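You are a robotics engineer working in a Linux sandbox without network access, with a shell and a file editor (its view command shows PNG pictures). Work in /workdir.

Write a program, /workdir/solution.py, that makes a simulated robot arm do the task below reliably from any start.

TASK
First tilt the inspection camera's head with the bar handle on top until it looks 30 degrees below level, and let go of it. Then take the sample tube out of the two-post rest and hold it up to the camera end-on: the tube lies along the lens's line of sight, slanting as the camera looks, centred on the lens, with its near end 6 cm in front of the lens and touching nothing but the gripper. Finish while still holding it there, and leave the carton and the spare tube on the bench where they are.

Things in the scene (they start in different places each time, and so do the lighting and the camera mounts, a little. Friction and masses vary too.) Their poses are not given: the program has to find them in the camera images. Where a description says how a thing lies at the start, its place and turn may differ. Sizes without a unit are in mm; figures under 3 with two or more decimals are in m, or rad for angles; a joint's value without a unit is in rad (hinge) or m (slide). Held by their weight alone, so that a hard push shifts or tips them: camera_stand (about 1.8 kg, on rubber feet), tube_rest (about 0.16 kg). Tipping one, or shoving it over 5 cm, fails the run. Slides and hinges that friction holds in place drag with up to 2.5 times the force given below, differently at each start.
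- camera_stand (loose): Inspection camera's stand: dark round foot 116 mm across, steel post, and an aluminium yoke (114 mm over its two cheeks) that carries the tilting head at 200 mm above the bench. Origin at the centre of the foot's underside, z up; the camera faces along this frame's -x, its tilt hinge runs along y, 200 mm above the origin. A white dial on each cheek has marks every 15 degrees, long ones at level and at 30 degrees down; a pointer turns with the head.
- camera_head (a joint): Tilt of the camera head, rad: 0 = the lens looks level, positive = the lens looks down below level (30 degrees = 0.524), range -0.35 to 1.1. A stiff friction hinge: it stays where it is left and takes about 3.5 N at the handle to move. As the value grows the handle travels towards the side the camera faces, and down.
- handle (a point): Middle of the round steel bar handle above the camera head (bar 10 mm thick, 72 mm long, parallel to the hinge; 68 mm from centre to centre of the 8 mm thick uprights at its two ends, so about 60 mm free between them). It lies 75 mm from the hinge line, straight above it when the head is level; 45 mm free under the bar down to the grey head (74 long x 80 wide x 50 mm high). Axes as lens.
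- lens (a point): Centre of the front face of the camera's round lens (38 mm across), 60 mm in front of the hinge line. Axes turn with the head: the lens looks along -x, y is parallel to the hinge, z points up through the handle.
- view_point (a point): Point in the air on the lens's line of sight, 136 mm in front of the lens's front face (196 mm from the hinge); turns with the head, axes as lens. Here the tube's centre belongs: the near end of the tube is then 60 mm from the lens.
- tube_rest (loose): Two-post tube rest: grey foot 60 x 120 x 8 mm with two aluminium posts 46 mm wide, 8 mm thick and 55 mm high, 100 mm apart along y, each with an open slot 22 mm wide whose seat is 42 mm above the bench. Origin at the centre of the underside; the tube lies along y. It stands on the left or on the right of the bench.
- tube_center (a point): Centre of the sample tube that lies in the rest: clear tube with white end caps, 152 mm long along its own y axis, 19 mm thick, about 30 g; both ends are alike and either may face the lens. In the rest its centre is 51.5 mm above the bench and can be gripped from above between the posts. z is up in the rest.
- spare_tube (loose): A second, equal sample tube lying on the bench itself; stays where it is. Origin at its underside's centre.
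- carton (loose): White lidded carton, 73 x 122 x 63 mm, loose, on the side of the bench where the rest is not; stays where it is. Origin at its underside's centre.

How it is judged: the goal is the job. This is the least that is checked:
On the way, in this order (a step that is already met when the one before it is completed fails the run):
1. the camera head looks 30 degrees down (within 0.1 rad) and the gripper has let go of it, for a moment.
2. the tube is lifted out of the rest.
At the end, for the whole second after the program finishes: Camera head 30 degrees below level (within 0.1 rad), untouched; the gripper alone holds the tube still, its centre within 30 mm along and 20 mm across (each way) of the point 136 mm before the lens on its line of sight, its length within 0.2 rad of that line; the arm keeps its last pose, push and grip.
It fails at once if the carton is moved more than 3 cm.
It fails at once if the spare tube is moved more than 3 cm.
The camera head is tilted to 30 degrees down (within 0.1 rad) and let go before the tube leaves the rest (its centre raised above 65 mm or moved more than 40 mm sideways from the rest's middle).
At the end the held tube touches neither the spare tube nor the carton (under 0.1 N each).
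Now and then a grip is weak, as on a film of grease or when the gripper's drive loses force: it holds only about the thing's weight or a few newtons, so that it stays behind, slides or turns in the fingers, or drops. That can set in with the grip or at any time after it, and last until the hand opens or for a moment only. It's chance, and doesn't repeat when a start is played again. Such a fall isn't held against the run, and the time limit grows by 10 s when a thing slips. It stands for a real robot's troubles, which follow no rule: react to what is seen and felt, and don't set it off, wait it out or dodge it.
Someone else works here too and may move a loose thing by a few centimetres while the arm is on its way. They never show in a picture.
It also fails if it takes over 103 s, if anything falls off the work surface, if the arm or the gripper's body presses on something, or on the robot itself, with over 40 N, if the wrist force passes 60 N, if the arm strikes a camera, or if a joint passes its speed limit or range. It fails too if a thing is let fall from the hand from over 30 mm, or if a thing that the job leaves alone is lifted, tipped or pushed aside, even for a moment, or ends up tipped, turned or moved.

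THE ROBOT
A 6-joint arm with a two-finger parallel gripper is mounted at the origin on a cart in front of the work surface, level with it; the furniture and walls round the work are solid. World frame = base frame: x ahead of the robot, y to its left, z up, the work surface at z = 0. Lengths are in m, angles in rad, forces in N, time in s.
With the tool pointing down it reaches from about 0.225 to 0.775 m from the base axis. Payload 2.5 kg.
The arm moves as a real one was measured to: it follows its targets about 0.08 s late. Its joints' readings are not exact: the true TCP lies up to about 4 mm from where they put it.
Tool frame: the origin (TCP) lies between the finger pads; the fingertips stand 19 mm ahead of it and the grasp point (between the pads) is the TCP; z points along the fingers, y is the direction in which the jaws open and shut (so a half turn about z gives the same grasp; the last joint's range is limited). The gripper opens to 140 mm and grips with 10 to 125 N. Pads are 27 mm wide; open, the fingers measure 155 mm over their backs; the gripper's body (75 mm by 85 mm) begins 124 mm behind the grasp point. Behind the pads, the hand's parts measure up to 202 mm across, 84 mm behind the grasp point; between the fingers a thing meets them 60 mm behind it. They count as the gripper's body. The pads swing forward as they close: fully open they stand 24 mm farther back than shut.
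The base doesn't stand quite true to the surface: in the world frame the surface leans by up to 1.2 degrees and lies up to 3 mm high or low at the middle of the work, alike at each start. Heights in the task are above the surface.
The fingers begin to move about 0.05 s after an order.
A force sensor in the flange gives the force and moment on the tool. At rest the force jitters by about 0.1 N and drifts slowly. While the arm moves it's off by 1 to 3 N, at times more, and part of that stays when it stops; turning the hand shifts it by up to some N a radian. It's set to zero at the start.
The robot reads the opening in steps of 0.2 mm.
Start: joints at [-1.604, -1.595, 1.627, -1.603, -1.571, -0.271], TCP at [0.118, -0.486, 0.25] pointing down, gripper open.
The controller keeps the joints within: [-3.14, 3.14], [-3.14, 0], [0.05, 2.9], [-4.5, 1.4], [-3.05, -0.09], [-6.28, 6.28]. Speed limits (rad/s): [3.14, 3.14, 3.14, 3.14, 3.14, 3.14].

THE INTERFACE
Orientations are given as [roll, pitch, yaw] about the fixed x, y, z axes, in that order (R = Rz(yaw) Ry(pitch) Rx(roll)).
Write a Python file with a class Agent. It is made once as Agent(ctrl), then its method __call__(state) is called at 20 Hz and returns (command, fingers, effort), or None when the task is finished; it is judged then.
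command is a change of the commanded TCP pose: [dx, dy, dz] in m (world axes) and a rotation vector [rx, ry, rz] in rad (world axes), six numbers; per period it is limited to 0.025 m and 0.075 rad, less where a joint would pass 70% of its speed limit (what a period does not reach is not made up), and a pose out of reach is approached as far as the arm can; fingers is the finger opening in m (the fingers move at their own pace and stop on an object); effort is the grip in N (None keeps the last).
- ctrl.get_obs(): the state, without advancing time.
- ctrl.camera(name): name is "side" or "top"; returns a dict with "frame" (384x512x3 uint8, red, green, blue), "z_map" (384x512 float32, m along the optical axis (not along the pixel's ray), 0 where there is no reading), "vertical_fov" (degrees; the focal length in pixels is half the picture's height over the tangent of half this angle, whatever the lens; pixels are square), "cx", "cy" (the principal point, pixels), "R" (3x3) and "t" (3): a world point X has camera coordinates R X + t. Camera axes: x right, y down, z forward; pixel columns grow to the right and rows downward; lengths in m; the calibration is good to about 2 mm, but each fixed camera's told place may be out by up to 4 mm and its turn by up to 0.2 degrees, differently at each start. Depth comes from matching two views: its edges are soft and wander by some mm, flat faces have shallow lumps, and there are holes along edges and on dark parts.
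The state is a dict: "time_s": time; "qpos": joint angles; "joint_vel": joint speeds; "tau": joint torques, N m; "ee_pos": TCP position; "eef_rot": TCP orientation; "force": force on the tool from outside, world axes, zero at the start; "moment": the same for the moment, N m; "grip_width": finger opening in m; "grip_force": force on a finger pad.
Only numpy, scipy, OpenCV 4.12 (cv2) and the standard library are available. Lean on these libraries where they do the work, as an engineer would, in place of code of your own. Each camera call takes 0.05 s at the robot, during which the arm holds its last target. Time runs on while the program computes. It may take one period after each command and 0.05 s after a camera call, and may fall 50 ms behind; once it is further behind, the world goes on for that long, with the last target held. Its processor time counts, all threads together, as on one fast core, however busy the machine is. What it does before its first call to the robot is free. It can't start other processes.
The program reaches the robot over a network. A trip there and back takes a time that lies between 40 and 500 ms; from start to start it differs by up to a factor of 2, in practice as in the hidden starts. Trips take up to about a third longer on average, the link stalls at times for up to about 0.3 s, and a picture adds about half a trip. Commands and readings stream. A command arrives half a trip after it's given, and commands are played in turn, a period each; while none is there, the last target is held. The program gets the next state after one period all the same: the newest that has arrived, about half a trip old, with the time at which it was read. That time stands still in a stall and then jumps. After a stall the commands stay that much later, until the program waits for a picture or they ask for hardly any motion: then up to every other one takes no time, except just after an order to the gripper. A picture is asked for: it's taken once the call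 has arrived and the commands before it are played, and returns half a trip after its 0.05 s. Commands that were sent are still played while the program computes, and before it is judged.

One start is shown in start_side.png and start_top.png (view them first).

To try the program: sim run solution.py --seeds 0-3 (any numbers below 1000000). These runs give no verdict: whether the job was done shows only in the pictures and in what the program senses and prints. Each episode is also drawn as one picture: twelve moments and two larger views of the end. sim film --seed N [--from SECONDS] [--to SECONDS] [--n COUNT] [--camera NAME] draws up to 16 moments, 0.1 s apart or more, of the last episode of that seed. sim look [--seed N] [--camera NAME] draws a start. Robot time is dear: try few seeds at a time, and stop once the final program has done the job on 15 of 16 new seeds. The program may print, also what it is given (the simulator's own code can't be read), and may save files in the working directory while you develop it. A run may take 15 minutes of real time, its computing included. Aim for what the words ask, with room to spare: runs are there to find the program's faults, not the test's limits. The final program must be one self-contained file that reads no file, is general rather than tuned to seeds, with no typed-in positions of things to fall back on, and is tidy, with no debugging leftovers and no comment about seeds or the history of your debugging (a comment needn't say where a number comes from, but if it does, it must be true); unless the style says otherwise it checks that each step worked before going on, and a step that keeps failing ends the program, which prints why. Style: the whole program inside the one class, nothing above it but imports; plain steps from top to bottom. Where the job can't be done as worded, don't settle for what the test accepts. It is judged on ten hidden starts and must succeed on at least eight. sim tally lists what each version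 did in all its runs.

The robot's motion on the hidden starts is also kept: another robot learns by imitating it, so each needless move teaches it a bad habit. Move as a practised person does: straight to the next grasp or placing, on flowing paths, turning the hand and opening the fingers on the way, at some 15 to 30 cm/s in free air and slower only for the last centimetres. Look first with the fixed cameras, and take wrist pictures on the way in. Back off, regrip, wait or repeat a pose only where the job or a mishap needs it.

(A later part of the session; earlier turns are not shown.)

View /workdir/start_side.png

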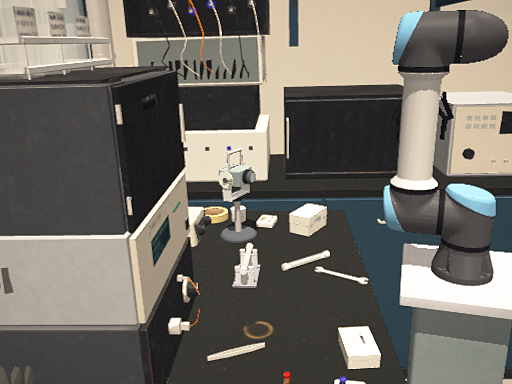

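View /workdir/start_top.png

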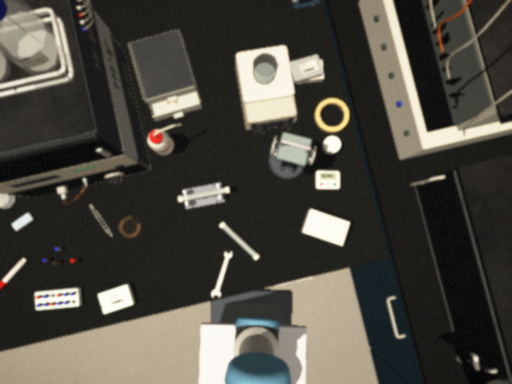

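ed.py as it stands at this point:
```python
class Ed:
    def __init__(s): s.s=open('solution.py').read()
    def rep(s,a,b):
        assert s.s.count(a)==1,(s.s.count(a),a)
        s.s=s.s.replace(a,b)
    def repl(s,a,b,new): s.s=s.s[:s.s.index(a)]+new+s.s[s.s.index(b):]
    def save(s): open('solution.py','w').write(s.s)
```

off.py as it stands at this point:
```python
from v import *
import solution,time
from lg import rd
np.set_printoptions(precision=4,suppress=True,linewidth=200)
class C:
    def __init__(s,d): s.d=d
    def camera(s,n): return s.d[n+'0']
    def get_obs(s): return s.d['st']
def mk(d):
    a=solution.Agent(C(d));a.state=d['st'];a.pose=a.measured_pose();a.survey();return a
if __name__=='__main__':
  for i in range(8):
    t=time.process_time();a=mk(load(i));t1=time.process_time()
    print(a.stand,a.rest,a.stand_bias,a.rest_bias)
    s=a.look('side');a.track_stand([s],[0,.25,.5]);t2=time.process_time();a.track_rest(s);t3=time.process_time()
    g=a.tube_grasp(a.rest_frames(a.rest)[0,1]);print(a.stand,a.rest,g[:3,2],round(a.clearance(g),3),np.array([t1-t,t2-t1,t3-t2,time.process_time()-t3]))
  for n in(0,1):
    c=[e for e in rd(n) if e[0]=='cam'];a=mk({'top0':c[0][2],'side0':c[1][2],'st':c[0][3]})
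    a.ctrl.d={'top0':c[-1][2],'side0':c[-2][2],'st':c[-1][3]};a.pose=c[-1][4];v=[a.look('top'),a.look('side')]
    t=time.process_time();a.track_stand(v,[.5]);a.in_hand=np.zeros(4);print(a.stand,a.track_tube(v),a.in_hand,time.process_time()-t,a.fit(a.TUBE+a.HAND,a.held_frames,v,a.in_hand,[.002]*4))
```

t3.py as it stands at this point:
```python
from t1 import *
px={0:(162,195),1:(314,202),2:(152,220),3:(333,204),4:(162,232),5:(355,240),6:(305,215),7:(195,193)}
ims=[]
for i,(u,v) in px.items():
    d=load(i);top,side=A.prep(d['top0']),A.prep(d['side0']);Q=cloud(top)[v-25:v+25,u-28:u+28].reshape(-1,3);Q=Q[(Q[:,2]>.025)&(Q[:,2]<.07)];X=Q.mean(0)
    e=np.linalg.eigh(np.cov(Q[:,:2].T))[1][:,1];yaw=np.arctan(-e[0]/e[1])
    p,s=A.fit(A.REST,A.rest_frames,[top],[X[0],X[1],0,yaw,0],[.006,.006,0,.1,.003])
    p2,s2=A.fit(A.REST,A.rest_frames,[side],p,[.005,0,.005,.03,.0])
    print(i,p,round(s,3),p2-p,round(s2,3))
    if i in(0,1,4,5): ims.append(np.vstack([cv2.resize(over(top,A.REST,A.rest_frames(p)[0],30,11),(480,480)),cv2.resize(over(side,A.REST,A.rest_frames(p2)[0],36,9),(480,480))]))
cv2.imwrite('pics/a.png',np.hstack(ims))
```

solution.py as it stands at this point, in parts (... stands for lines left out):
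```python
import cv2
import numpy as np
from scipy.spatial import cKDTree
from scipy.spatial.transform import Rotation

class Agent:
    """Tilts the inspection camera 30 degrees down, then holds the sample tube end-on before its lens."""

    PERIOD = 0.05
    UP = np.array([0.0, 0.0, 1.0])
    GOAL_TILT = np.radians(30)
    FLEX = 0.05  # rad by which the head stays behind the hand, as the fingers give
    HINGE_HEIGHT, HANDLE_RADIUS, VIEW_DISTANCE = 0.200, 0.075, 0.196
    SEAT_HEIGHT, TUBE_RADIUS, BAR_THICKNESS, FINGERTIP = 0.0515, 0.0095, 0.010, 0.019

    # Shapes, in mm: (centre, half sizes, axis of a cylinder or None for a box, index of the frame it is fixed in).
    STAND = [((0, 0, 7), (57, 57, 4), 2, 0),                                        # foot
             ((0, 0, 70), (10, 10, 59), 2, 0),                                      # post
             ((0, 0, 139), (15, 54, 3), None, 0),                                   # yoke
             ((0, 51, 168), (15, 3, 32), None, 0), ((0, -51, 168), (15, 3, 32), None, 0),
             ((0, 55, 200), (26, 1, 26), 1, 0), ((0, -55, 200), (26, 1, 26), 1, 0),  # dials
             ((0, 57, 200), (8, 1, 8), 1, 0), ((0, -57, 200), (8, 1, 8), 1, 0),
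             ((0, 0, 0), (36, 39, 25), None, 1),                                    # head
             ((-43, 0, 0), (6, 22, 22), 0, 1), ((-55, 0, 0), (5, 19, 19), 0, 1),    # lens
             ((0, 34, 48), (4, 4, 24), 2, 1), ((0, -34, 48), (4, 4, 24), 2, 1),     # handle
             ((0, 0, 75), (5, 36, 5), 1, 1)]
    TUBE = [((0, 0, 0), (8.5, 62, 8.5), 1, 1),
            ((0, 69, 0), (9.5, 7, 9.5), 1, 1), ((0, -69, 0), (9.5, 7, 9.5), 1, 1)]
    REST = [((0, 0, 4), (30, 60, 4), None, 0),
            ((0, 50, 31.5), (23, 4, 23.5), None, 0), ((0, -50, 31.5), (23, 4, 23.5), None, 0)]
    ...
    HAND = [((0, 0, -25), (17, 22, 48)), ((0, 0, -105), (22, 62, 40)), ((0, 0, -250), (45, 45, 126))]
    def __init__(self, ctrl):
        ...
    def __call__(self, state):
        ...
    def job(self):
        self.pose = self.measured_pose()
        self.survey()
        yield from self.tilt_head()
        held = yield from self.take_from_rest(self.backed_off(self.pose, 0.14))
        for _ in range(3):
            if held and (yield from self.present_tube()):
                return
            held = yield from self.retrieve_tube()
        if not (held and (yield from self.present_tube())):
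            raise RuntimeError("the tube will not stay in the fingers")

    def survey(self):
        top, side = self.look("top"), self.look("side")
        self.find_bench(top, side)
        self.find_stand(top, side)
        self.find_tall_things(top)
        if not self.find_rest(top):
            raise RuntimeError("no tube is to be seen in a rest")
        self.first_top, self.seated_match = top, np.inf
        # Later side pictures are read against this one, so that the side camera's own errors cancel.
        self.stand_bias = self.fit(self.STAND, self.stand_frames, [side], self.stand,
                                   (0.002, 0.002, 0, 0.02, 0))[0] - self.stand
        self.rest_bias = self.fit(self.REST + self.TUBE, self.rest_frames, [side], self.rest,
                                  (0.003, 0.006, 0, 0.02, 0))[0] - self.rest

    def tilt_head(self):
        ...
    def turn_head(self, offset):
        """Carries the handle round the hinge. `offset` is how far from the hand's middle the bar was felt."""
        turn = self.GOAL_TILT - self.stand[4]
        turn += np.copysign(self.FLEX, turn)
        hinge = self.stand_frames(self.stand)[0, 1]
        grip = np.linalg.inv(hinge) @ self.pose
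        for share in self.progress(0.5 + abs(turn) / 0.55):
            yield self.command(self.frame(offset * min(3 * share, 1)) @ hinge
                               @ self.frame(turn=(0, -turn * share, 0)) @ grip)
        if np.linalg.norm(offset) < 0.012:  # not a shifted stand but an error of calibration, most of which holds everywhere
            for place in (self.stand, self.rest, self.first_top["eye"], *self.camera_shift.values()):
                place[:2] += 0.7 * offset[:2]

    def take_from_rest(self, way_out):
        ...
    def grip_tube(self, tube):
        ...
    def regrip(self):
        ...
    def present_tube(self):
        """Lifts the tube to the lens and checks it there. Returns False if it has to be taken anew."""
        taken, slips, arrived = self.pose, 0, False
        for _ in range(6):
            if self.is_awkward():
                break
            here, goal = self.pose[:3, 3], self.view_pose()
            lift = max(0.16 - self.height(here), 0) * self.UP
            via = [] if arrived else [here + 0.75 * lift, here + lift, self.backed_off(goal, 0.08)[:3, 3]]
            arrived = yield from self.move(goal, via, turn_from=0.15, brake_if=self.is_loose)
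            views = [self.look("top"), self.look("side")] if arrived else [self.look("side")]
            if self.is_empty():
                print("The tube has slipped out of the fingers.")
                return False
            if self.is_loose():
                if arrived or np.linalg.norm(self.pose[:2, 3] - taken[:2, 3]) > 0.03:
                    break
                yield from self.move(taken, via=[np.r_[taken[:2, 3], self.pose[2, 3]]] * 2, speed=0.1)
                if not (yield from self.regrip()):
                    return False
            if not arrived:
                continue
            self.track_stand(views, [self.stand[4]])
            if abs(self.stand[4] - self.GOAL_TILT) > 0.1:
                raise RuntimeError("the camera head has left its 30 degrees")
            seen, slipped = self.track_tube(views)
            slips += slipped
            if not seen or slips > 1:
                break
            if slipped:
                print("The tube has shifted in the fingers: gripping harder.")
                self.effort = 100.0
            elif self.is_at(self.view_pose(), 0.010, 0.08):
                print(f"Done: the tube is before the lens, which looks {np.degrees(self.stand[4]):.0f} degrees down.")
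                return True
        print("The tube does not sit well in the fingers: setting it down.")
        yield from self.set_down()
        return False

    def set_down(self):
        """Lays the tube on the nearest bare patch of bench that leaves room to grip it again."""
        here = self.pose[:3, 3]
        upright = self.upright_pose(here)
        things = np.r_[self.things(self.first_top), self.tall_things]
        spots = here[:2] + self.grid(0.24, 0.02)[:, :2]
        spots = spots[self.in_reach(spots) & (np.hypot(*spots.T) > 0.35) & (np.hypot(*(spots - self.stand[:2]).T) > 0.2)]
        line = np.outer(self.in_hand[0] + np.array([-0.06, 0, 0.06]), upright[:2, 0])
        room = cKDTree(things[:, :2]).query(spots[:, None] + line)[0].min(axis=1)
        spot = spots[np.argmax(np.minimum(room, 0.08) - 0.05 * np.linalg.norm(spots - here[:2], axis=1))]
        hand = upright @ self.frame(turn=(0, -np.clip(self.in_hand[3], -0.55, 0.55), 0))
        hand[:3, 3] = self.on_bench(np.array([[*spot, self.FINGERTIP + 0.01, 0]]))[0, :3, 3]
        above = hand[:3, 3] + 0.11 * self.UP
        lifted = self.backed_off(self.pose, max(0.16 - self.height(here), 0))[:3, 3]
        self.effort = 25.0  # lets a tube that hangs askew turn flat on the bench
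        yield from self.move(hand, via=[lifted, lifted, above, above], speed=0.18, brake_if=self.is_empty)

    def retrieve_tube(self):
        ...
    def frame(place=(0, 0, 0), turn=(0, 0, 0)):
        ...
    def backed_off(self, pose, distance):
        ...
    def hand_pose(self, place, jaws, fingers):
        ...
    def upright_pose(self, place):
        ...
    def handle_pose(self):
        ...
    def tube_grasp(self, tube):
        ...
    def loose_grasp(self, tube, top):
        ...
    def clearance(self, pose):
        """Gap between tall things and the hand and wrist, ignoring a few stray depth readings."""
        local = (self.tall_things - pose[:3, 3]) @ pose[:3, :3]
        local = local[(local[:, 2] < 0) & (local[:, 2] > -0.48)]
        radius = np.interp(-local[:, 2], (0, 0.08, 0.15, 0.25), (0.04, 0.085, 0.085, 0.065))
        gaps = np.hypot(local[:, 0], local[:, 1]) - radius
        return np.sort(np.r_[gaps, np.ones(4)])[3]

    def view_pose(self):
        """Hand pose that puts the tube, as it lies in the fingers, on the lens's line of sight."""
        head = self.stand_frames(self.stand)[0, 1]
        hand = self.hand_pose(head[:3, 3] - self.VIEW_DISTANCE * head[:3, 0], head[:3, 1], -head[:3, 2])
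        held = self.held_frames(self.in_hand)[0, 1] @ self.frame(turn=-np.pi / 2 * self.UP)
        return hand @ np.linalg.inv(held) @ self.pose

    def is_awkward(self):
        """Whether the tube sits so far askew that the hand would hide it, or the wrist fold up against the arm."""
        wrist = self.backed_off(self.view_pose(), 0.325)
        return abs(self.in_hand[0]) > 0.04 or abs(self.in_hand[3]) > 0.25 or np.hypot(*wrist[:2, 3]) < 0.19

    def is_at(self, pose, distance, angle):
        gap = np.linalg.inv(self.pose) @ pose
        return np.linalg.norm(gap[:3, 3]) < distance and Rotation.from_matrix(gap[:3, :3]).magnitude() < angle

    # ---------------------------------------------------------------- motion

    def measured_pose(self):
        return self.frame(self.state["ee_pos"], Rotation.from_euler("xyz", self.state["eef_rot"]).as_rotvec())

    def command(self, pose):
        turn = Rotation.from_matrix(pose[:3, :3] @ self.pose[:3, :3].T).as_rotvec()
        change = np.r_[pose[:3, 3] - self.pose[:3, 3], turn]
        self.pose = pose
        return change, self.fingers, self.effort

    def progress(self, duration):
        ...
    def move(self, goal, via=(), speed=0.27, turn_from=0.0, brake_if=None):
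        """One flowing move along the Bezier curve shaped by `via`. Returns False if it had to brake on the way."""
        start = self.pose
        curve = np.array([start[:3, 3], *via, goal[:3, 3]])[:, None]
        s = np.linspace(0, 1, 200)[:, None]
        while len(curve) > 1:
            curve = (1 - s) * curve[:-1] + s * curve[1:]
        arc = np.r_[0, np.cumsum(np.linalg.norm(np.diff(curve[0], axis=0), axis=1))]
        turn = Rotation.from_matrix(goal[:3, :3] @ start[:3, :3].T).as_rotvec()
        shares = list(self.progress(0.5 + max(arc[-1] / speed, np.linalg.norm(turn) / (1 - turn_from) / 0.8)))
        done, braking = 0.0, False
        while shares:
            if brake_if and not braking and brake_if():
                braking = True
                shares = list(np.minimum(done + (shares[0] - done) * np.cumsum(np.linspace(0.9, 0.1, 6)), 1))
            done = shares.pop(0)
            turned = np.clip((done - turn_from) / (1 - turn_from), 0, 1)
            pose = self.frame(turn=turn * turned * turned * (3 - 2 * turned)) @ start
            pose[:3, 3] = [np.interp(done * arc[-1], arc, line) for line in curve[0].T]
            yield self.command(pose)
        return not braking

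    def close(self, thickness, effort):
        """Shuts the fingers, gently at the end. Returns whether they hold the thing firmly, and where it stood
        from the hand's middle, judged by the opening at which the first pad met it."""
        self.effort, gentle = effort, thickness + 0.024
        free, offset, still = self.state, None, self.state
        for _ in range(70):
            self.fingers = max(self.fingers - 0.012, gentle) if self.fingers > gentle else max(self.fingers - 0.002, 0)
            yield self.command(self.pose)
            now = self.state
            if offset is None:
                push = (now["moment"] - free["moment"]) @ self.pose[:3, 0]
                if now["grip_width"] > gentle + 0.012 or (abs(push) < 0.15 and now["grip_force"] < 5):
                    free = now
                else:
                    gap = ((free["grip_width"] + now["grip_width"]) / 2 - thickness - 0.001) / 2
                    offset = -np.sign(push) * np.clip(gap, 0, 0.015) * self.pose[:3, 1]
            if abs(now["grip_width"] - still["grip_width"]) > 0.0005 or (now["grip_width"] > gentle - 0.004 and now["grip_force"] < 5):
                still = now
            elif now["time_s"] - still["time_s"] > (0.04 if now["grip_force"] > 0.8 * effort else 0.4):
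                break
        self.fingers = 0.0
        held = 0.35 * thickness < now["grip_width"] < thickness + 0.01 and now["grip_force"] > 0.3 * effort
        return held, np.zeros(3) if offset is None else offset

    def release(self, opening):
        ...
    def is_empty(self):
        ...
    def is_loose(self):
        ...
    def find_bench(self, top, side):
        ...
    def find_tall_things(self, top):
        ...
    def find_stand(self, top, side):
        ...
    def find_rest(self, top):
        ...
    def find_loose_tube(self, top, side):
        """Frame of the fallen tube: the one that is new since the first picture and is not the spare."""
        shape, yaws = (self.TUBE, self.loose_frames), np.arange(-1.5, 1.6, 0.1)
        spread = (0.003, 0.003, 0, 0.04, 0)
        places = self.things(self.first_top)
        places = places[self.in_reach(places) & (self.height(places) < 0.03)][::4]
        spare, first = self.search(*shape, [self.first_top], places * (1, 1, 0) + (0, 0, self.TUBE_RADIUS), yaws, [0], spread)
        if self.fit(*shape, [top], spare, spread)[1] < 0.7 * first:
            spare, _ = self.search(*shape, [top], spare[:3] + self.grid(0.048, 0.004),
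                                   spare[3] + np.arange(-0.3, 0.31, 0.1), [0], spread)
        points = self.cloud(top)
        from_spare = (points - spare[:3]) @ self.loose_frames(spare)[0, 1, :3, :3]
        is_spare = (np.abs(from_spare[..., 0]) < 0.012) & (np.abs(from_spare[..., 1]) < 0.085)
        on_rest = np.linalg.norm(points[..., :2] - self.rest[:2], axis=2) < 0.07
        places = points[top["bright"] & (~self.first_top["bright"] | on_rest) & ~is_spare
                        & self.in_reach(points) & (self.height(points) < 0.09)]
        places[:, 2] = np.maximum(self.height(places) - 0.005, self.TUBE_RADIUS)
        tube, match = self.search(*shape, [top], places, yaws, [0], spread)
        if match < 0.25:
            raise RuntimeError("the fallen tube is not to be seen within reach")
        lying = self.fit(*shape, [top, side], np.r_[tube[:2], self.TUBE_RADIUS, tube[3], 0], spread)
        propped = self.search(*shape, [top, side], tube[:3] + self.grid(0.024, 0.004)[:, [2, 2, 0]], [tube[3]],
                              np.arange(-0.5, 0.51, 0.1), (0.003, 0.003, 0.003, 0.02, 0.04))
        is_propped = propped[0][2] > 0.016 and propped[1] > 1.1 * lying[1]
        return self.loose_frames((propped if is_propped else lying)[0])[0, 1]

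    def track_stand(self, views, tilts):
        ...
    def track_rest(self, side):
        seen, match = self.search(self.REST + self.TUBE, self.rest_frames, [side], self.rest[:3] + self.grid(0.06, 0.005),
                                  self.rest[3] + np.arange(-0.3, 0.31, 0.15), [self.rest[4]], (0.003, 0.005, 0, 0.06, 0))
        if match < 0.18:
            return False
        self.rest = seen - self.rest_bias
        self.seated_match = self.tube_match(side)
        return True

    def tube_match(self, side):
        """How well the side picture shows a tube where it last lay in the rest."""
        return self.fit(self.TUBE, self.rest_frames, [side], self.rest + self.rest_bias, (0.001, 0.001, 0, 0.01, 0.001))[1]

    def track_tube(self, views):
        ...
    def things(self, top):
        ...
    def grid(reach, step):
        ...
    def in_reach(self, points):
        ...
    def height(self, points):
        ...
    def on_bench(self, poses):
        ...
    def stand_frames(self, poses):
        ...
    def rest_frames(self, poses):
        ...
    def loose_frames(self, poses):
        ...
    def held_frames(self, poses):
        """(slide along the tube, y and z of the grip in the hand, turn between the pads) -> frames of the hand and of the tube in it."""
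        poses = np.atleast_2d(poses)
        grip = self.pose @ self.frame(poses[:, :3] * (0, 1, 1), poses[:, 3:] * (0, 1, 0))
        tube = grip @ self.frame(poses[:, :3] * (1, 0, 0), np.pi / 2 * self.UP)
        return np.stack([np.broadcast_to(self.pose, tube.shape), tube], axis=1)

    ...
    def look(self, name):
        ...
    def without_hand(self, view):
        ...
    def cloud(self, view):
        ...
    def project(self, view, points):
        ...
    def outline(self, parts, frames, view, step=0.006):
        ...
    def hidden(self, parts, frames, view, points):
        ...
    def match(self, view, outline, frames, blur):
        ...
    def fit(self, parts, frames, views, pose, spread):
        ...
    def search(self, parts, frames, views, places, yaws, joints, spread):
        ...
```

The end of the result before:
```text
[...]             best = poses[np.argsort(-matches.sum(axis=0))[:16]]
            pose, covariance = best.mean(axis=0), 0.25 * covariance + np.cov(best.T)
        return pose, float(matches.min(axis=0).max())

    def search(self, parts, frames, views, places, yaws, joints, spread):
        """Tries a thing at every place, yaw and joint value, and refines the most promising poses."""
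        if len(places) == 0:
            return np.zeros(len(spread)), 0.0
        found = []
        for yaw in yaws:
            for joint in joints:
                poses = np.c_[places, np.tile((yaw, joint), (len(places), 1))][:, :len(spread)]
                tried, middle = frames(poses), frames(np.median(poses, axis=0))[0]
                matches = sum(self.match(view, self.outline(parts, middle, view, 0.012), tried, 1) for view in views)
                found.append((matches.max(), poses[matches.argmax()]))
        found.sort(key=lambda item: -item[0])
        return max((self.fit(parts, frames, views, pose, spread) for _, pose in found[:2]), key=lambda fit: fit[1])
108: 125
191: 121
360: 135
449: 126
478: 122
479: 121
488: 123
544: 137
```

```bash
cd /workdir; python3 - <<'E'
from ed import *
e=Ed()
e.repl("        for _ in range(3):\n            if held and","    def survey",'''        for attempt in range(4):
            if attempt > 0:
                held = yield from self.retrieve_tube()
            if held and (yield from self.present_tube()):
                miss = 1000 * np.linalg.norm((self.view_pose() - self.pose)[:3, 3])
                print(f"Done: the lens looks {np.degrees(self.stand[4]):.1f} degrees down, "
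                      f"and the tube is {miss:.0f} mm from its place before it.")
                return
        raise RuntimeError("the tube will not stay in the fingers")

''')
e.rep('''                print(f"Done: the tube is before the lens, which looks {np.degrees(self.stand[4]):.0f} degrees down.")
''','')
e.rep('''        if np.linalg.norm(offset) < 0.012:  # not a shifted stand but an error of calibration, most of which holds everywhere
''','''        # A small offset is an error of calibration, most of which holds across the bench.
        if np.linalg.norm(offset) < 0.012:
''')
e.rep('''        spots = spots[self.in_reach(spots) & (np.hypot(*spots.T) > 0.35) & (np.hypot(*(spots - self.stand[:2]).T) > 0.2)]
''','''        roomy = (np.hypot(*spots.T) > 0.35) & (np.hypot(*(spots - self.stand[:2]).T) > 0.2)
        spots = spots[self.in_reach(spots) & roomy]
''')
e.rep('''            if abs(now["grip_width"] - still["grip_width"]) > 0.0005 or (now["grip_width"] > gentle - 0.004 and now["grip_force"] < 5):
''','''            still_open = now["grip_width"] > gentle - 0.004 and now["grip_force"] < 5
            if still_open or abs(now["grip_width"] - steady["grip_width"]) > 0.0005:
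''')
e.rep("free, offset, still =","free, offset, steady =");e.rep("                still = now","                steady = now");e.rep('still["time_s"]','steady["time_s"]')
e.rep('''        places = places[self.in_reach(places) & (self.height(places) < 0.03)][::4]
        spare, first = self.search(*shape, [self.first_top], places * (1, 1, 0) + (0, 0, self.TUBE_RADIUS), yaws, [0], spread)
''','''        places = places[self.in_reach(places) & (self.height(places) < 0.03)][::4]
        places[:, 2] = self.TUBE_RADIUS
        spare, first = self.search(*shape, [self.first_top], places, yaws, [0], spread)
''')
e.rep('''        seen, match = self.search(self.REST + self.TUBE, self.rest_frames, [side], self.rest[:3] + self.grid(0.06, 0.005),
                                  self.rest[3] + np.arange(-0.3, 0.31, 0.15), [self.rest[4]], (0.003, 0.005, 0, 0.06, 0))
''','''        places, yaws = self.rest[:3] + self.grid(0.06, 0.005), self.rest[3] + np.arange(-0.3, 0.31, 0.15)
        seen, match = self.search(self.REST + self.TUBE, self.rest_frames, [side], places, yaws, [self.rest[4]],
                                  (0.003, 0.005, 0, 0.06, 0))
''')
e.rep('''        return self.fit(self.TUBE, self.rest_frames, [side], self.rest + self.rest_bias, (0.001, 0.001, 0, 0.01, 0.001))[1]
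''','''        spread = (0.001, 0.001, 0, 0.01, 0.001)
        return self.fit(self.TUBE, self.rest_frames, [side], self.rest + self.rest_bias, spread)[1]
''')
e.rep("(slide along the tube, y and z of the grip in the hand, turn between the pads) -> frames of the hand and of the tube in it.","(slide along the tube, y and z of the grip, turn between the pads) -> frames of the hand and the tube.")
e.rep("        return not braking\n","        return done > 0.99\n")
e.rep("Returns False if it had to brake on the way.","Returns False if braking stopped it short.")
e.save()
E
awk 'length>120{print NR": "length}' solution.py; sim run solution.py --seeds 100-103
```

```text
seed 100: ran (19.82 s, 0.67 s of it while the program computed)
  peaks (forces smoothed over 0.04 s; joint_speed as a share of its limit): {'wrist_N': 7.28, 'joint_speed': 0.28}
  printed:
    Done: the lens looks 30.0 degrees down, and the tube is 5 mm from its place before it.
seed 101: ran (19.65 s, 1.02 s of it while the program computed)
  peaks (forces smoothed over 0.04 s; joint_speed as a share of its limit): {'wrist_N': 5.78, 'joint_speed': 0.44}
  printed:
    Done: the lens looks 29.6 degrees down, and the tube is 6 mm from its place before it.
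seed 102: ran (23.58 s, 0.97 s of it while the program computed)
  peaks (forces smoothed over 0.04 s; joint_speed as a share of its limit): {'wrist_N': 5.13, 'joint_speed': 0.4}; upsets: ['camera_stand was moved 26 mm at 17.5 s']
  printed:
    Done: the lens looks 30.9 degrees down, and the tube is 1 mm from its place before it.
seed 103: ran (22.79 s, 0.92 s of it while the program computed)
  peaks (forces smoothed over 0.04 s; joint_speed as a share of its limit): {'wrist_N': 5.87, 'joint_speed': 0.4}; upsets: ['camera_stand was moved 18 mm at 9.0 s']
  printed:
    Done: the lens looks 29.0 degrees down, and the tube is 1 mm from its place before it.
seed 100 drawn, picture: /workdir/pics/film_33_100.png
seed 101 drawn, picture: /workdir/pics/film_33_101.png
seed 102 drawn, picture: /workdir/pics/film_33_102.png
seed 103 drawn, picture: /workdir/pics/film_33_103.png
4 run
```

View /workdir/pics/film_33_103.png

```bash
cd /workdir; sim run solution.py --seeds 104-109
```

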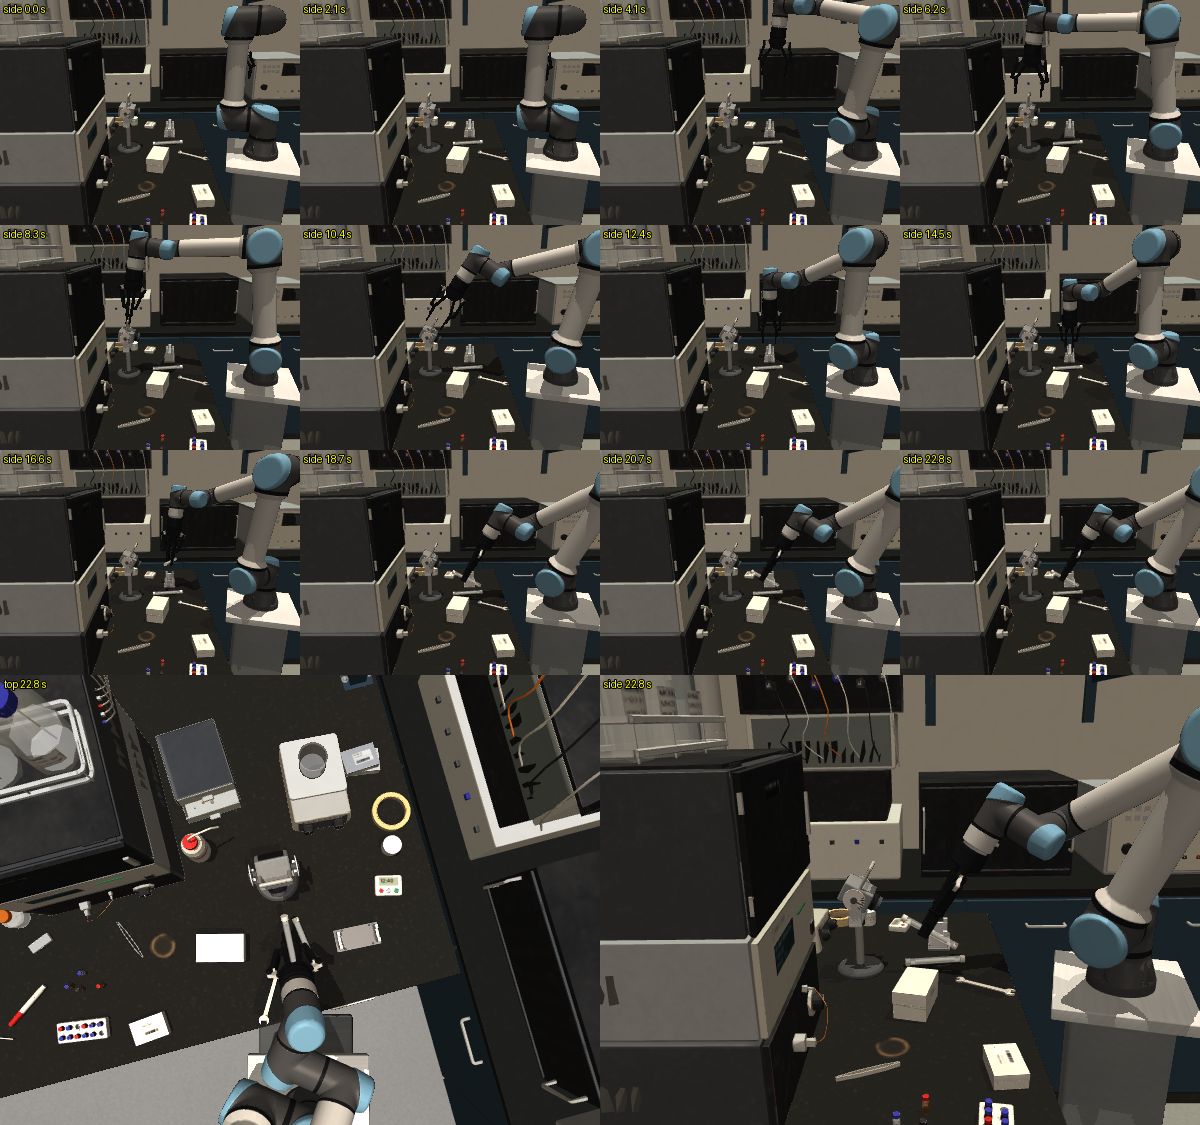

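```text
seed 104: ran (20.67 s, 0.98 s of it while the program computed)
  peaks (forces smoothed over 0.04 s; joint_speed as a share of its limit): {'wrist_N': 5.86, 'joint_speed': 0.4}
  printed:
    Done: the lens looks 30.7 degrees down, and the tube is 7 mm from its place before it.
seed 105: ran (24.35 s, 1.3 s of it while the program computed)
  peaks (forces smoothed over 0.04 s; joint_speed as a share of its limit): {'wrist_N': 5.27, 'joint_speed': 0.29}; upsets: ['camera_stand was moved 29 mm at 18.8 s']
  printed:
    Done: the lens looks 28.3 degrees down, and the tube is 1 mm from its place before it.
seed 106: ran (20.23 s, 0.94 s of it while the program computed)
  peaks (forces smoothed over 0.04 s; joint_speed as a share of its limit): {'wrist_N': 5.13, 'joint_speed': 0.31}
  printed:
    Done: the lens looks 30.0 degrees down, and the tube is 2 mm from its place before it.
seed 107: ran (20.89 s, 0.97 s of it while the program computed)
  peaks (forces smoothed over 0.04 s; joint_speed as a share of its limit): {'wrist_N': 6.3, 'joint_speed': 0.39}
  printed:
    Done: the lens looks 26.4 degrees down, and the tube is 9 mm from its place before it.
seed 108: ran (21.97 s, 0.88 s of it while the program computed)
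  peaks (forces smoothed over 0.04 s; joint_speed as a share of its limit): {'wrist_N': 6.32, 'joint_speed': 0.44}
  printed:
    Done: the lens looks 29.9 degrees down, and the tube is 3 mm from its place before it.
seed 109: ran (20.9 s, 1.29 s of it while the program computed)
  peaks (forces smoothed over 0.04 s; joint_speed as a share of its limit): {'wrist_N': 5.77, 'joint_speed': 0.34}
  printed:
    Done: the lens looks 30.8 degrees down, and the tube is 5 mm from its place before it.
seed 104 drawn, picture: /workdir/pics/film_39_104.png
seed 105 drawn, picture: /workdir/pics/film_39_105.png
seed 106 drawn, picture: /workdir/pics/film_39_106.png
seed 107 drawn, picture: /workdir/pics/film_39_107.png
seed 108 drawn, picture: /workdir/pics/film_39_108.png
seed 109 drawn, picture: /workdir/pics/film_39_109.png
6 run
```

```bash
cd /workdir; sim run solution.py --seeds 110-115; python3 - <<'E'
import cv2,glob,numpy as np
T=[]
for s in range(100,116):
    im=cv2.imread(sorted(glob.glob(f'pics/film_*_{s}.png'))[-1])
    t=np.hstack([im[820:1030,170:420],im[820:1030,800:1020]]);cv2.putText(t,str(s),(3,15),0,.5,(0,255,255));T.append(t)
cv2.imwrite('pics/a.png',cv2.convertScaleAbs(np.vstack([np.hstack(T[k:k+4]) for k in range(0,16,4)]),alpha=1.35))
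E
```

View /workdir/pics/a.png

```text
seed 110: ran (20.99 s, 0.99 s of it while the program computed)
  peaks (forces smoothed over 0.04 s; joint_speed as a share of its limit): {'wrist_N': 7.52, 'joint_speed': 0.32}
  printed:
    Done: the lens looks 27.5 degrees down, and the tube is 4 mm from its place before it.
seed 111: ran (19.7 s, 0.93 s of it while the program computed)
  peaks (forces smoothed over 0.04 s; joint_speed as a share of its limit): {'wrist_N': 6.05, 'joint_speed': 0.36}
  printed:
    Done: the lens looks 30.6 degrees down, and the tube is 7 mm from its place before it.
seed 112: ran (26.04 s, 1.39 s of it while the program computed)
  peaks (forces smoothed over 0.04 s; joint_speed as a share of its limit): {'wrist_N': 7.18, 'joint_speed': 0.42}
  printed:
    Done: the lens looks 29.7 degrees down, and the tube is 1 mm from its place before it.
seed 113: ran (20.75 s, 0.95 s of it while the program computed)
  peaks (forces smoothed over 0.04 s; joint_speed as a share of its limit): {'wrist_N': 6.62, 'joint_speed': 0.37}
  printed:
    Done: the lens looks 27.8 degrees down, and the tube is 4 mm from its place before it.
seed 114: ran (20.52 s, 1.2 s of it while the program computed)
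  peaks (forces smoothed over 0.04 s; joint_speed as a share of its limit): {'wrist_N': 6.52, 'joint_speed': 0.35}
  printed:
    Done: the lens looks 30.7 degrees down, and the tube is 4 mm from its place before it.
seed 115: ran (20.25 s, 0.79 s of it while the program computed)
  peaks (forces smoothed over 0.04 s; joint_speed as a share of its limit): {'wrist_N': 4.93, 'joint_speed': 0.41}
  printed:
    Done: the lens looks 28.1 degrees down, and the tube is 4 mm from its place before it.
seed 110 drawn, picture: /workdir/pics/film_45_110.png
seed 111 drawn, picture: /workdir/pics/film_45_111.png
seed 112 drawn, picture: /workdir/pics/film_45_112.png
seed 113 drawn, picture: /workdir/pics/film_45_113.png
seed 114 drawn, picture: /workdir/pics/film_45_114.png
seed 115 drawn, picture: /workdir/pics/film_45_115.png
6 run
```

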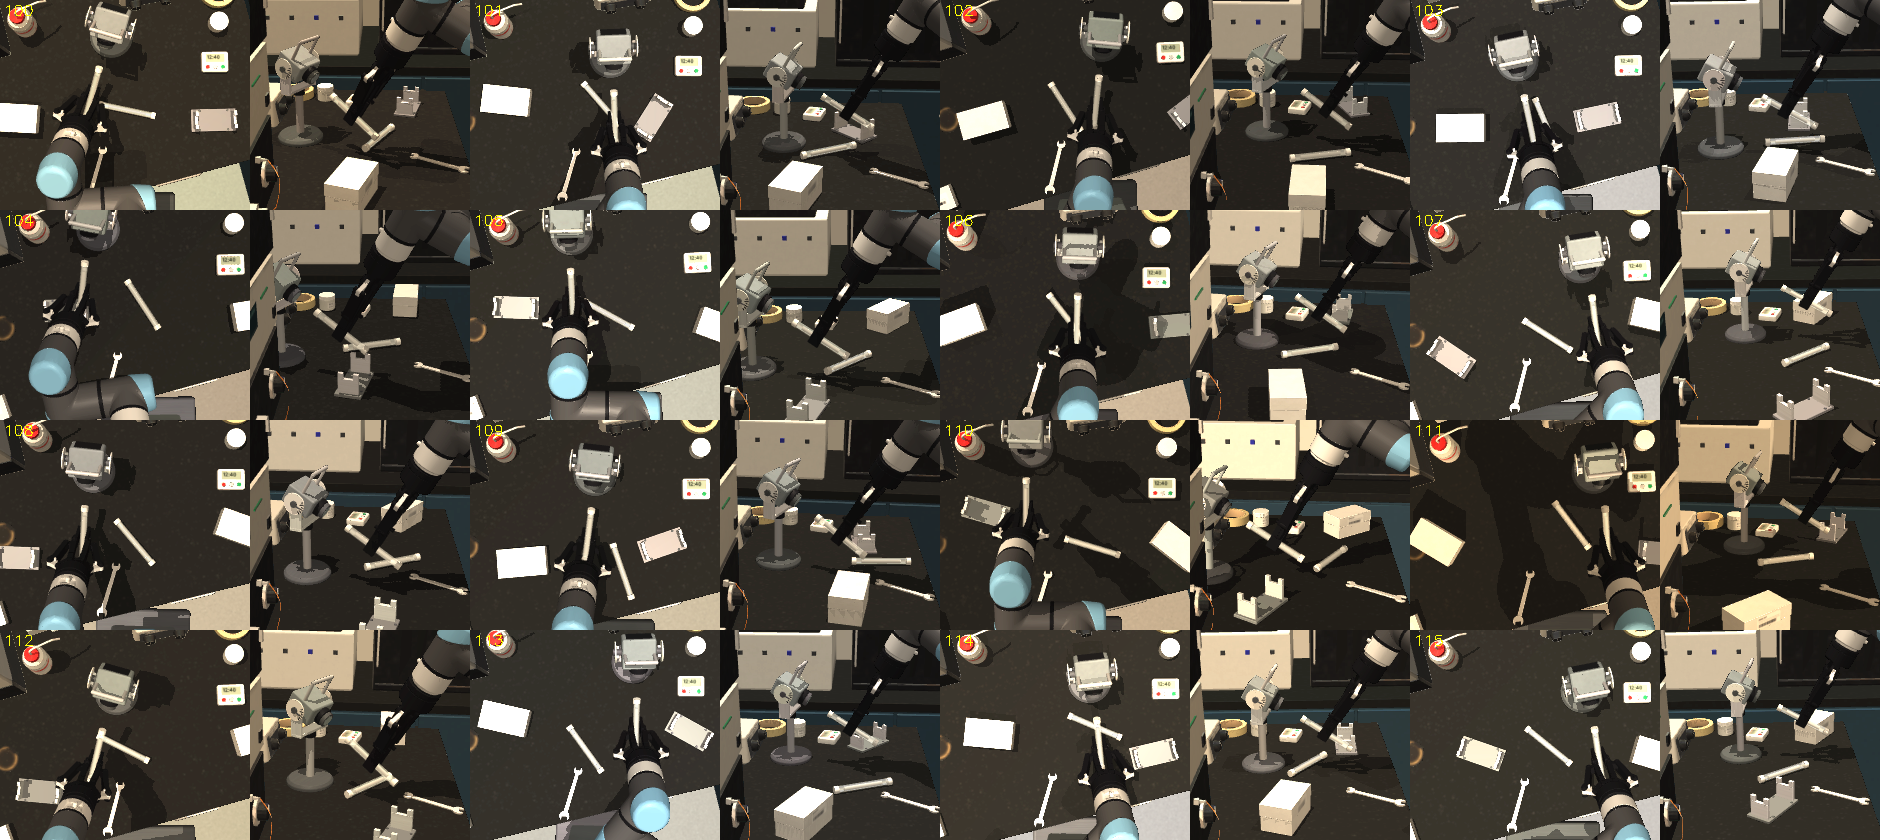

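```bash
cd /workdir; python3 - <<'E'
import cv2,numpy as np
R=[]
for f in('39_104','45_112','33_101'):
    im=cv2.imread(f'pics/film_{f}.png');R.append(cv2.resize(np.hstack([im[850:1010,170:400],im[880:1040,800:1000]]),None,fx=3,fy=3,interpolation=cv2.INTER_CUBIC))
cv2.imwrite('pics/a.png',cv2.convertScaleAbs(np.vstack(R),alpha=1.5))
E
sim film --seed 112 --from 13 --to 26 --n 16 --camera side; sim tally | tail -15
```

View /workdir/pics/a.png

```text
picture: /workdir/pics/part_1_112.png
version 1, cap.py: 8 runs, on seeds 0-7; peak wrist force 0 N, highest fall 0 mm, largest shift of a thing to be left alone 0 mm
version 2, dbg.py: 2 runs, on seeds 0-1; peak wrist force 6 N, highest fall 0 mm, largest shift of a thing to be left alone 0 mm
version 3, dbg.py: 6 runs, on seeds 2-7; peak wrist force 19 N, highest fall 0 mm, largest shift of a thing to be left alone 0 mm
version 4, dbg.py: 4 runs, on seeds 2-5; peak wrist force 7 N, highest fall 0 mm, largest shift of a thing to be left alone 0 mm
version 5, dbg.py: 2 runs, on seeds 5-6; peak wrist force 7 N, highest fall 11 mm, largest shift of a thing to be left alone 0 mm
version 6, dbg.py: 4 runs, on seeds 7-10; peak wrist force 9 N, highest fall 92 mm, largest shift of a thing to be left alone 16 mm
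version 7, dbg.py: 2 runs, on seeds 7-8; peak wrist force 6 N, highest fall 83 mm, largest shift of a thing to be left alone 15 mm
version 8, dbg.py: 1 runs, on seeds 11; peak wrist force 6 N, highest fall 0 mm, largest shift of a thing to be left alone 0 mm
version 9, solution.py as it stands: 16 runs, on seeds 100-115; peak wrist force 8 N, highest fall 0 mm, largest shift of a thing to be left alone 0 mm
```

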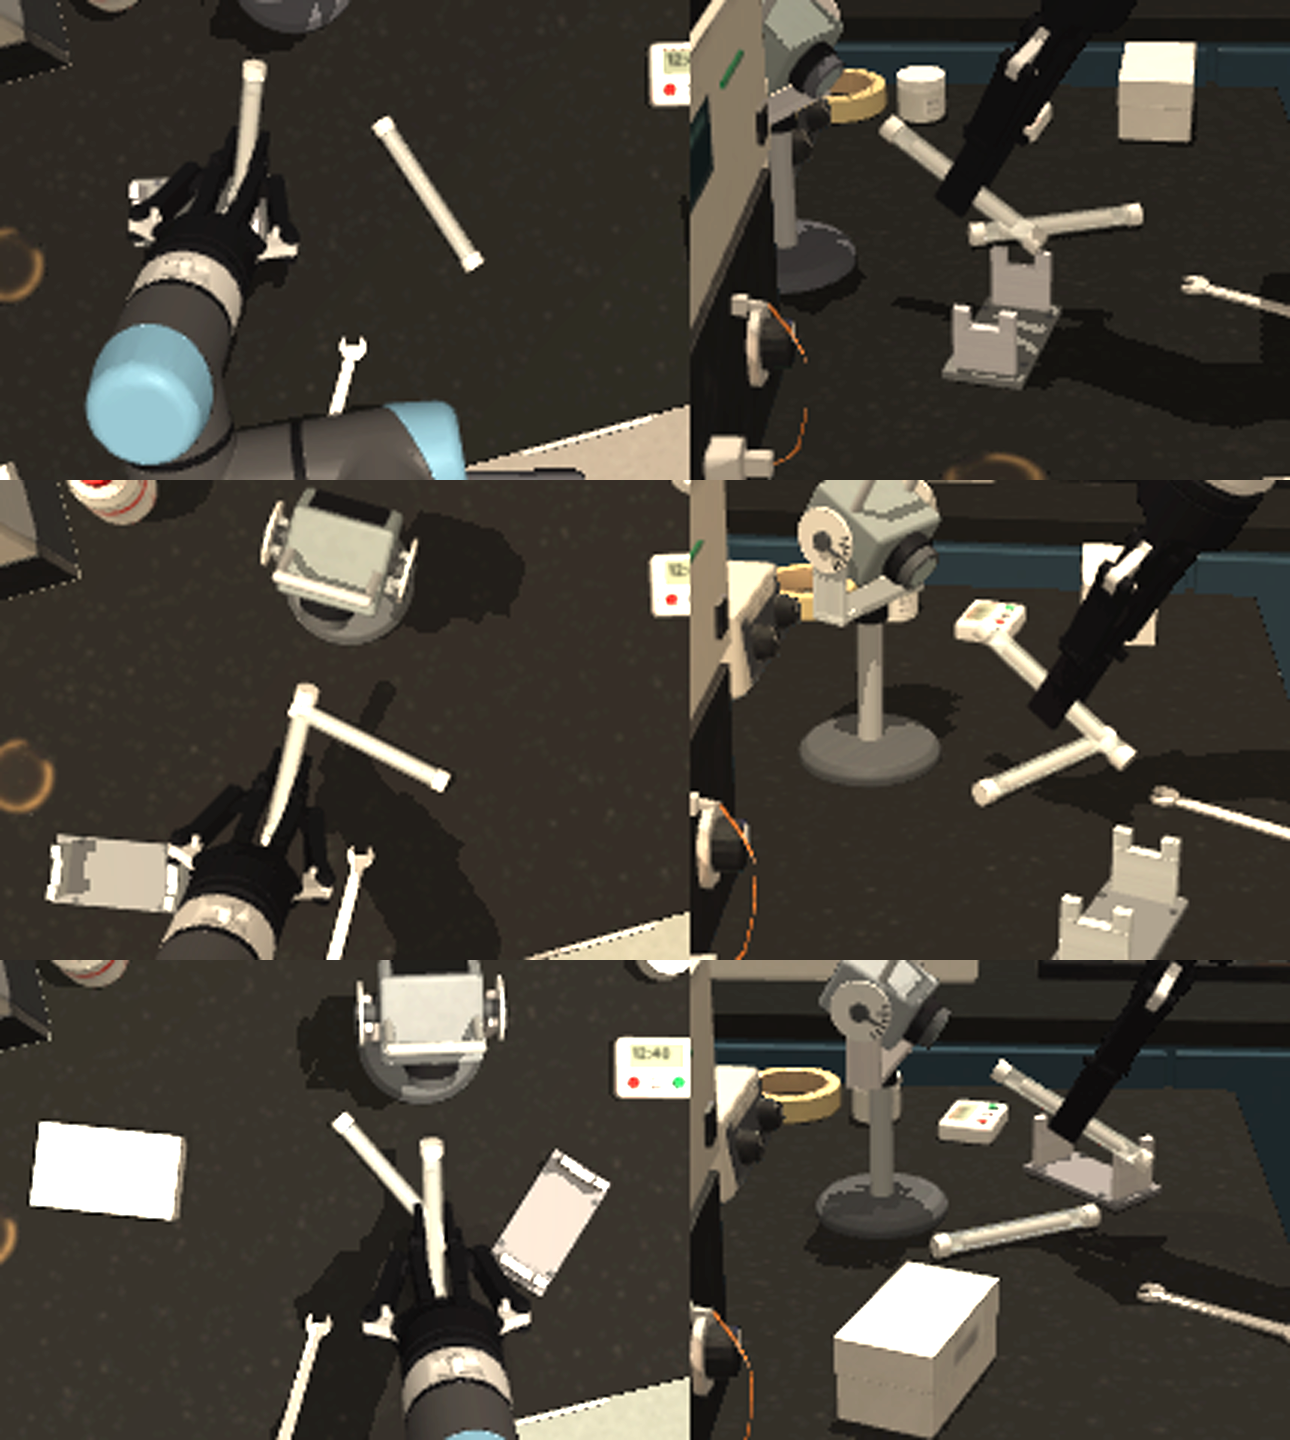

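View /workdir/pics/part_1_112.png

```bash
cd /workdir; cp solution.py v9.py; python3 - <<'E'
from ed import *
e=Ed()
e.repl("    def view_pose","    def is_awkward",'''    def view_pose(self):
        """Hand pose that puts the tube, as it lies in the fingers, on the lens's line of sight."""
        rise = self.rise_needed()
        view = self.view_frame() @ self.frame((rise / 2, 0, rise / 2), (0, 4 * rise, 0))
        hand = self.hand_pose(view[:3, 3], view[:3, 1], -view[:3, 2])
        held = self.held_frames(self.in_hand)[0, 1] @ self.frame(turn=-np.pi / 2 * self.UP)
        return hand @ np.linalg.inv(held) @ self.pose

    def view_frame(self):
        return self.stand_frames(self.stand)[0, 1] @ self.frame((-self.VIEW_DISTANCE, 0, 0))

    def rise_needed(self):
        """How far the tube's low end must rise, by a slightly nearer, higher and flatter hold, to touch neither
        the carton nor the rest. Zero unless one of them stands right under it."""
        view = self.view_frame()
        axis = view[:3, 3] - np.outer(np.linspace(0.03, 0.076, 6), view[:3, 0])
        distance, nearest = self.low_things.query(axis[:, :2])
        is_rest = np.linalg.norm(self.low_things.data[nearest] - self.rest[:2], axis=1) < 0.085
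        gap = self.height(axis) - self.TUBE_RADIUS - np.where(is_rest, self.POST_HEIGHT, self.CARTON_HEIGHT)
        return np.clip(np.max(0.007 - gap - np.maximum(distance - 0.018, 0)), 0, 0.02)

''')
e.rep("    SEAT_HEIGHT, TUBE_RADIUS, BAR_THICKNESS, FINGERTIP = 0.0515, 0.0095, 0.010, 0.019\n","    SEAT_HEIGHT, POST_HEIGHT, CARTON_HEIGHT = 0.0515, 0.055, 0.063\n    TUBE_RADIUS, BAR_THICKNESS, FINGERTIP = 0.0095, 0.010, 0.019\n")
e.rep('''        self.first_top, self.seated_match = top, np.inf
''','''        self.first_top, self.seated_match = top, np.inf
        points = self.cloud(top)[top["bright"]]
        self.low_things = cKDTree(points[np.abs(self.height(points) - 0.058) < 0.025, :2])
''')
e.rep("self.is_at(self.view_pose(), 0.010, 0.08):","self.is_at(self.view_pose(), 0.010 - self.rise_needed() / 3, 0.08):")
e.rep('''                miss = 1000 * np.linalg.norm((self.view_pose() - self.pose)[:3, 3])
''','''                miss = 1000 * np.linalg.norm((self.view_frame() - self.held_frames(self.in_hand)[0, 1])[:3, 3])
''')
e.rep('''from its place before it.")
''','''from its place before it.")
                if self.rise_needed() > 0:
                    print(f"Its low end is held {1000 * self.rise_needed():.0f} mm high, to clear what stands below.")
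''')
e.rep("FLEX = 0.05","FLEX = 0.06")
e.save()
E
awk 'length>120{print NR": "length}' solution.py
cat > off5.py <<'E'
from off import *
for i in range(8):
    a=mk(load(i));a.stand[4]=.524;a.in_hand=np.zeros(4);print(i,a.rise_needed())
# slide the stand until the low end is over the carton / rest
a=mk(load(6));a.stand[4]=.524;a.in_hand=np.zeros(4)
for y in np.arange(-.3,.26,.025):
    a.stand[:2]=(.69,y);p=a.view_pose();ends=p[:3,3]+np.outer([-.076,.076],p[:3,0]);low=ends[ends[:,2].argmin()]
    print(low[:2],round(a.rise_needed(),4),'bottom',round(a.height(low)-.0082,4),(np.linalg.inv(a.view_frame())@p)[:3,3])
E
python3 off5.py
```

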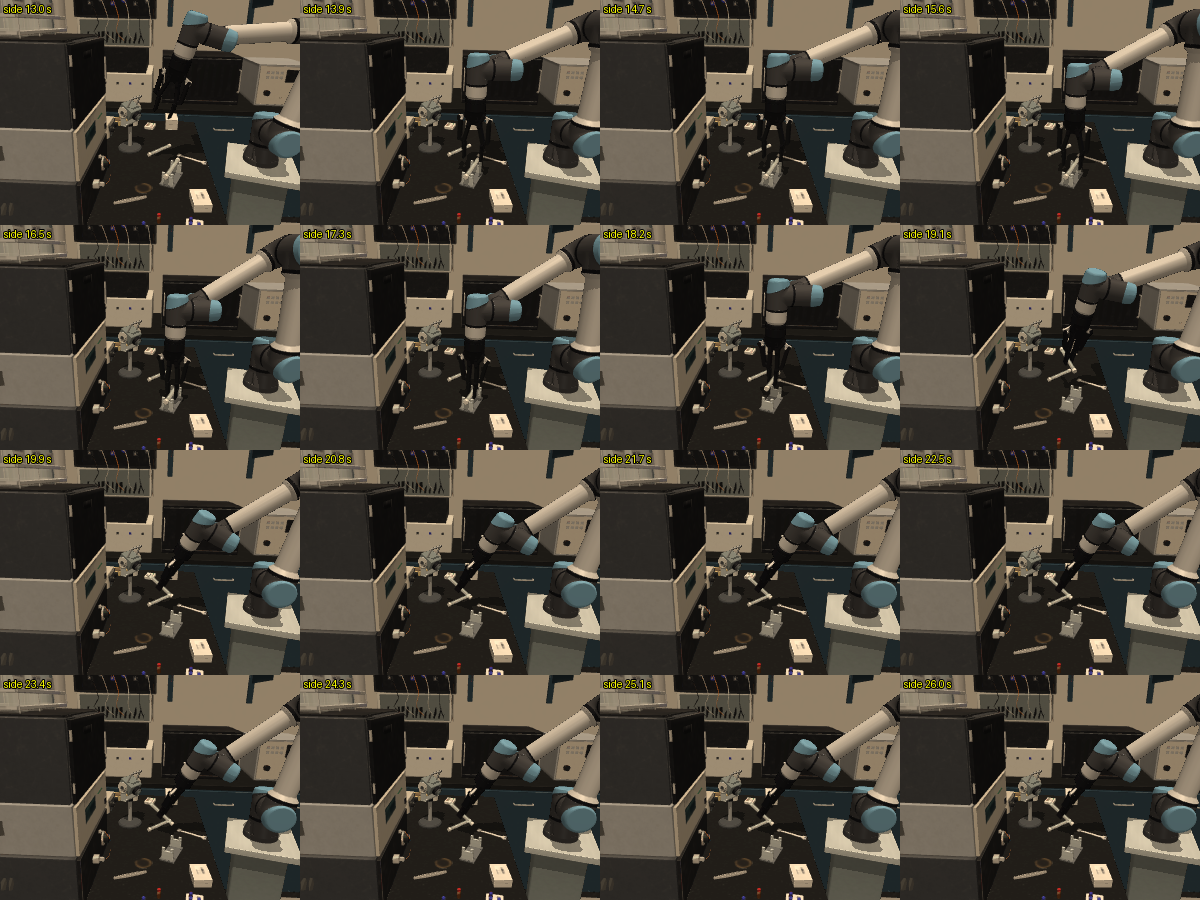

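```text
0 0.0
1 0.0
2 0.0
3 0.0
4 0.0
5 0.0
6 0.0
7 0.0
[ 0.4576 -0.2621] 0.0 bottom 0.0557 [-0.  0. -0.]
[ 0.4576 -0.2371] 0.0 bottom 0.0557 [-0.  0. -0.]
[ 0.4579 -0.212 ] 0.0074 bottom 0.0627 [0.0037 0.     0.0037]
[ 0.4579 -0.187 ] 0.0076 bottom 0.0629 [ 0.0038 -0.      0.0038]
[ 0.4579 -0.162 ] 0.0076 bottom 0.0629 [0.0038 0.     0.0038]
[ 0.4579 -0.137 ] 0.0076 bottom 0.0629 [ 0.0038 -0.      0.0038]
[ 0.4578 -0.112 ] 0.005 bottom 0.0605 [ 0.0025 -0.      0.0025]
[ 0.4576 -0.0871] 0.0 bottom 0.0557 [ 0.  0. -0.]
[ 0.4576 -0.0621] 0.0 bottom 0.0557 [-0.  0. -0.]
[ 0.4576 -0.0371] 0.0 bottom 0.0557 [0. 0. 0.]
[ 0.4576 -0.0121] 0.0 bottom 0.0557 [ 0.  0. -0.]
[0.4576 0.0129] 0.0 bottom 0.0557 [-0.  0. -0.]
[0.4576 0.0379] 0.0 bottom 0.0557 [-0.  0. -0.]
[0.4576 0.0629] 0.0 bottom 0.0557 [-0.  0.  0.]
[0.4576 0.0879] 0.0 bottom 0.0557 [-0. -0. -0.]
[0.4576 0.1129] 0.0 bottom 0.0557 [-0.  0. -0.]
[0.4581 0.138 ] 0.0116 bottom 0.0668 [0.0058 0.     0.0058]
[0.4583 0.163 ] 0.0156 bottom 0.0705 [ 0.0078 -0.      0.0078]
[0.4583 0.188 ] 0.0156 bottom 0.0705 [ 0.0078 -0.      0.0078]
[0.4583 0.213 ] 0.0156 bottom 0.0705 [0.0078 0.     0.0078]
[0.4583 0.238 ] 0.0156 bottom 0.0705 [0.0078 0.     0.0078]
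[0.4583 0.263 ] 0.0156 bottom 0.0705 [0.0078 0.     0.0078]
[0.4583 0.288 ] 0.0156 bottom 0.0705 [0.0078 0.     0.0078]
```

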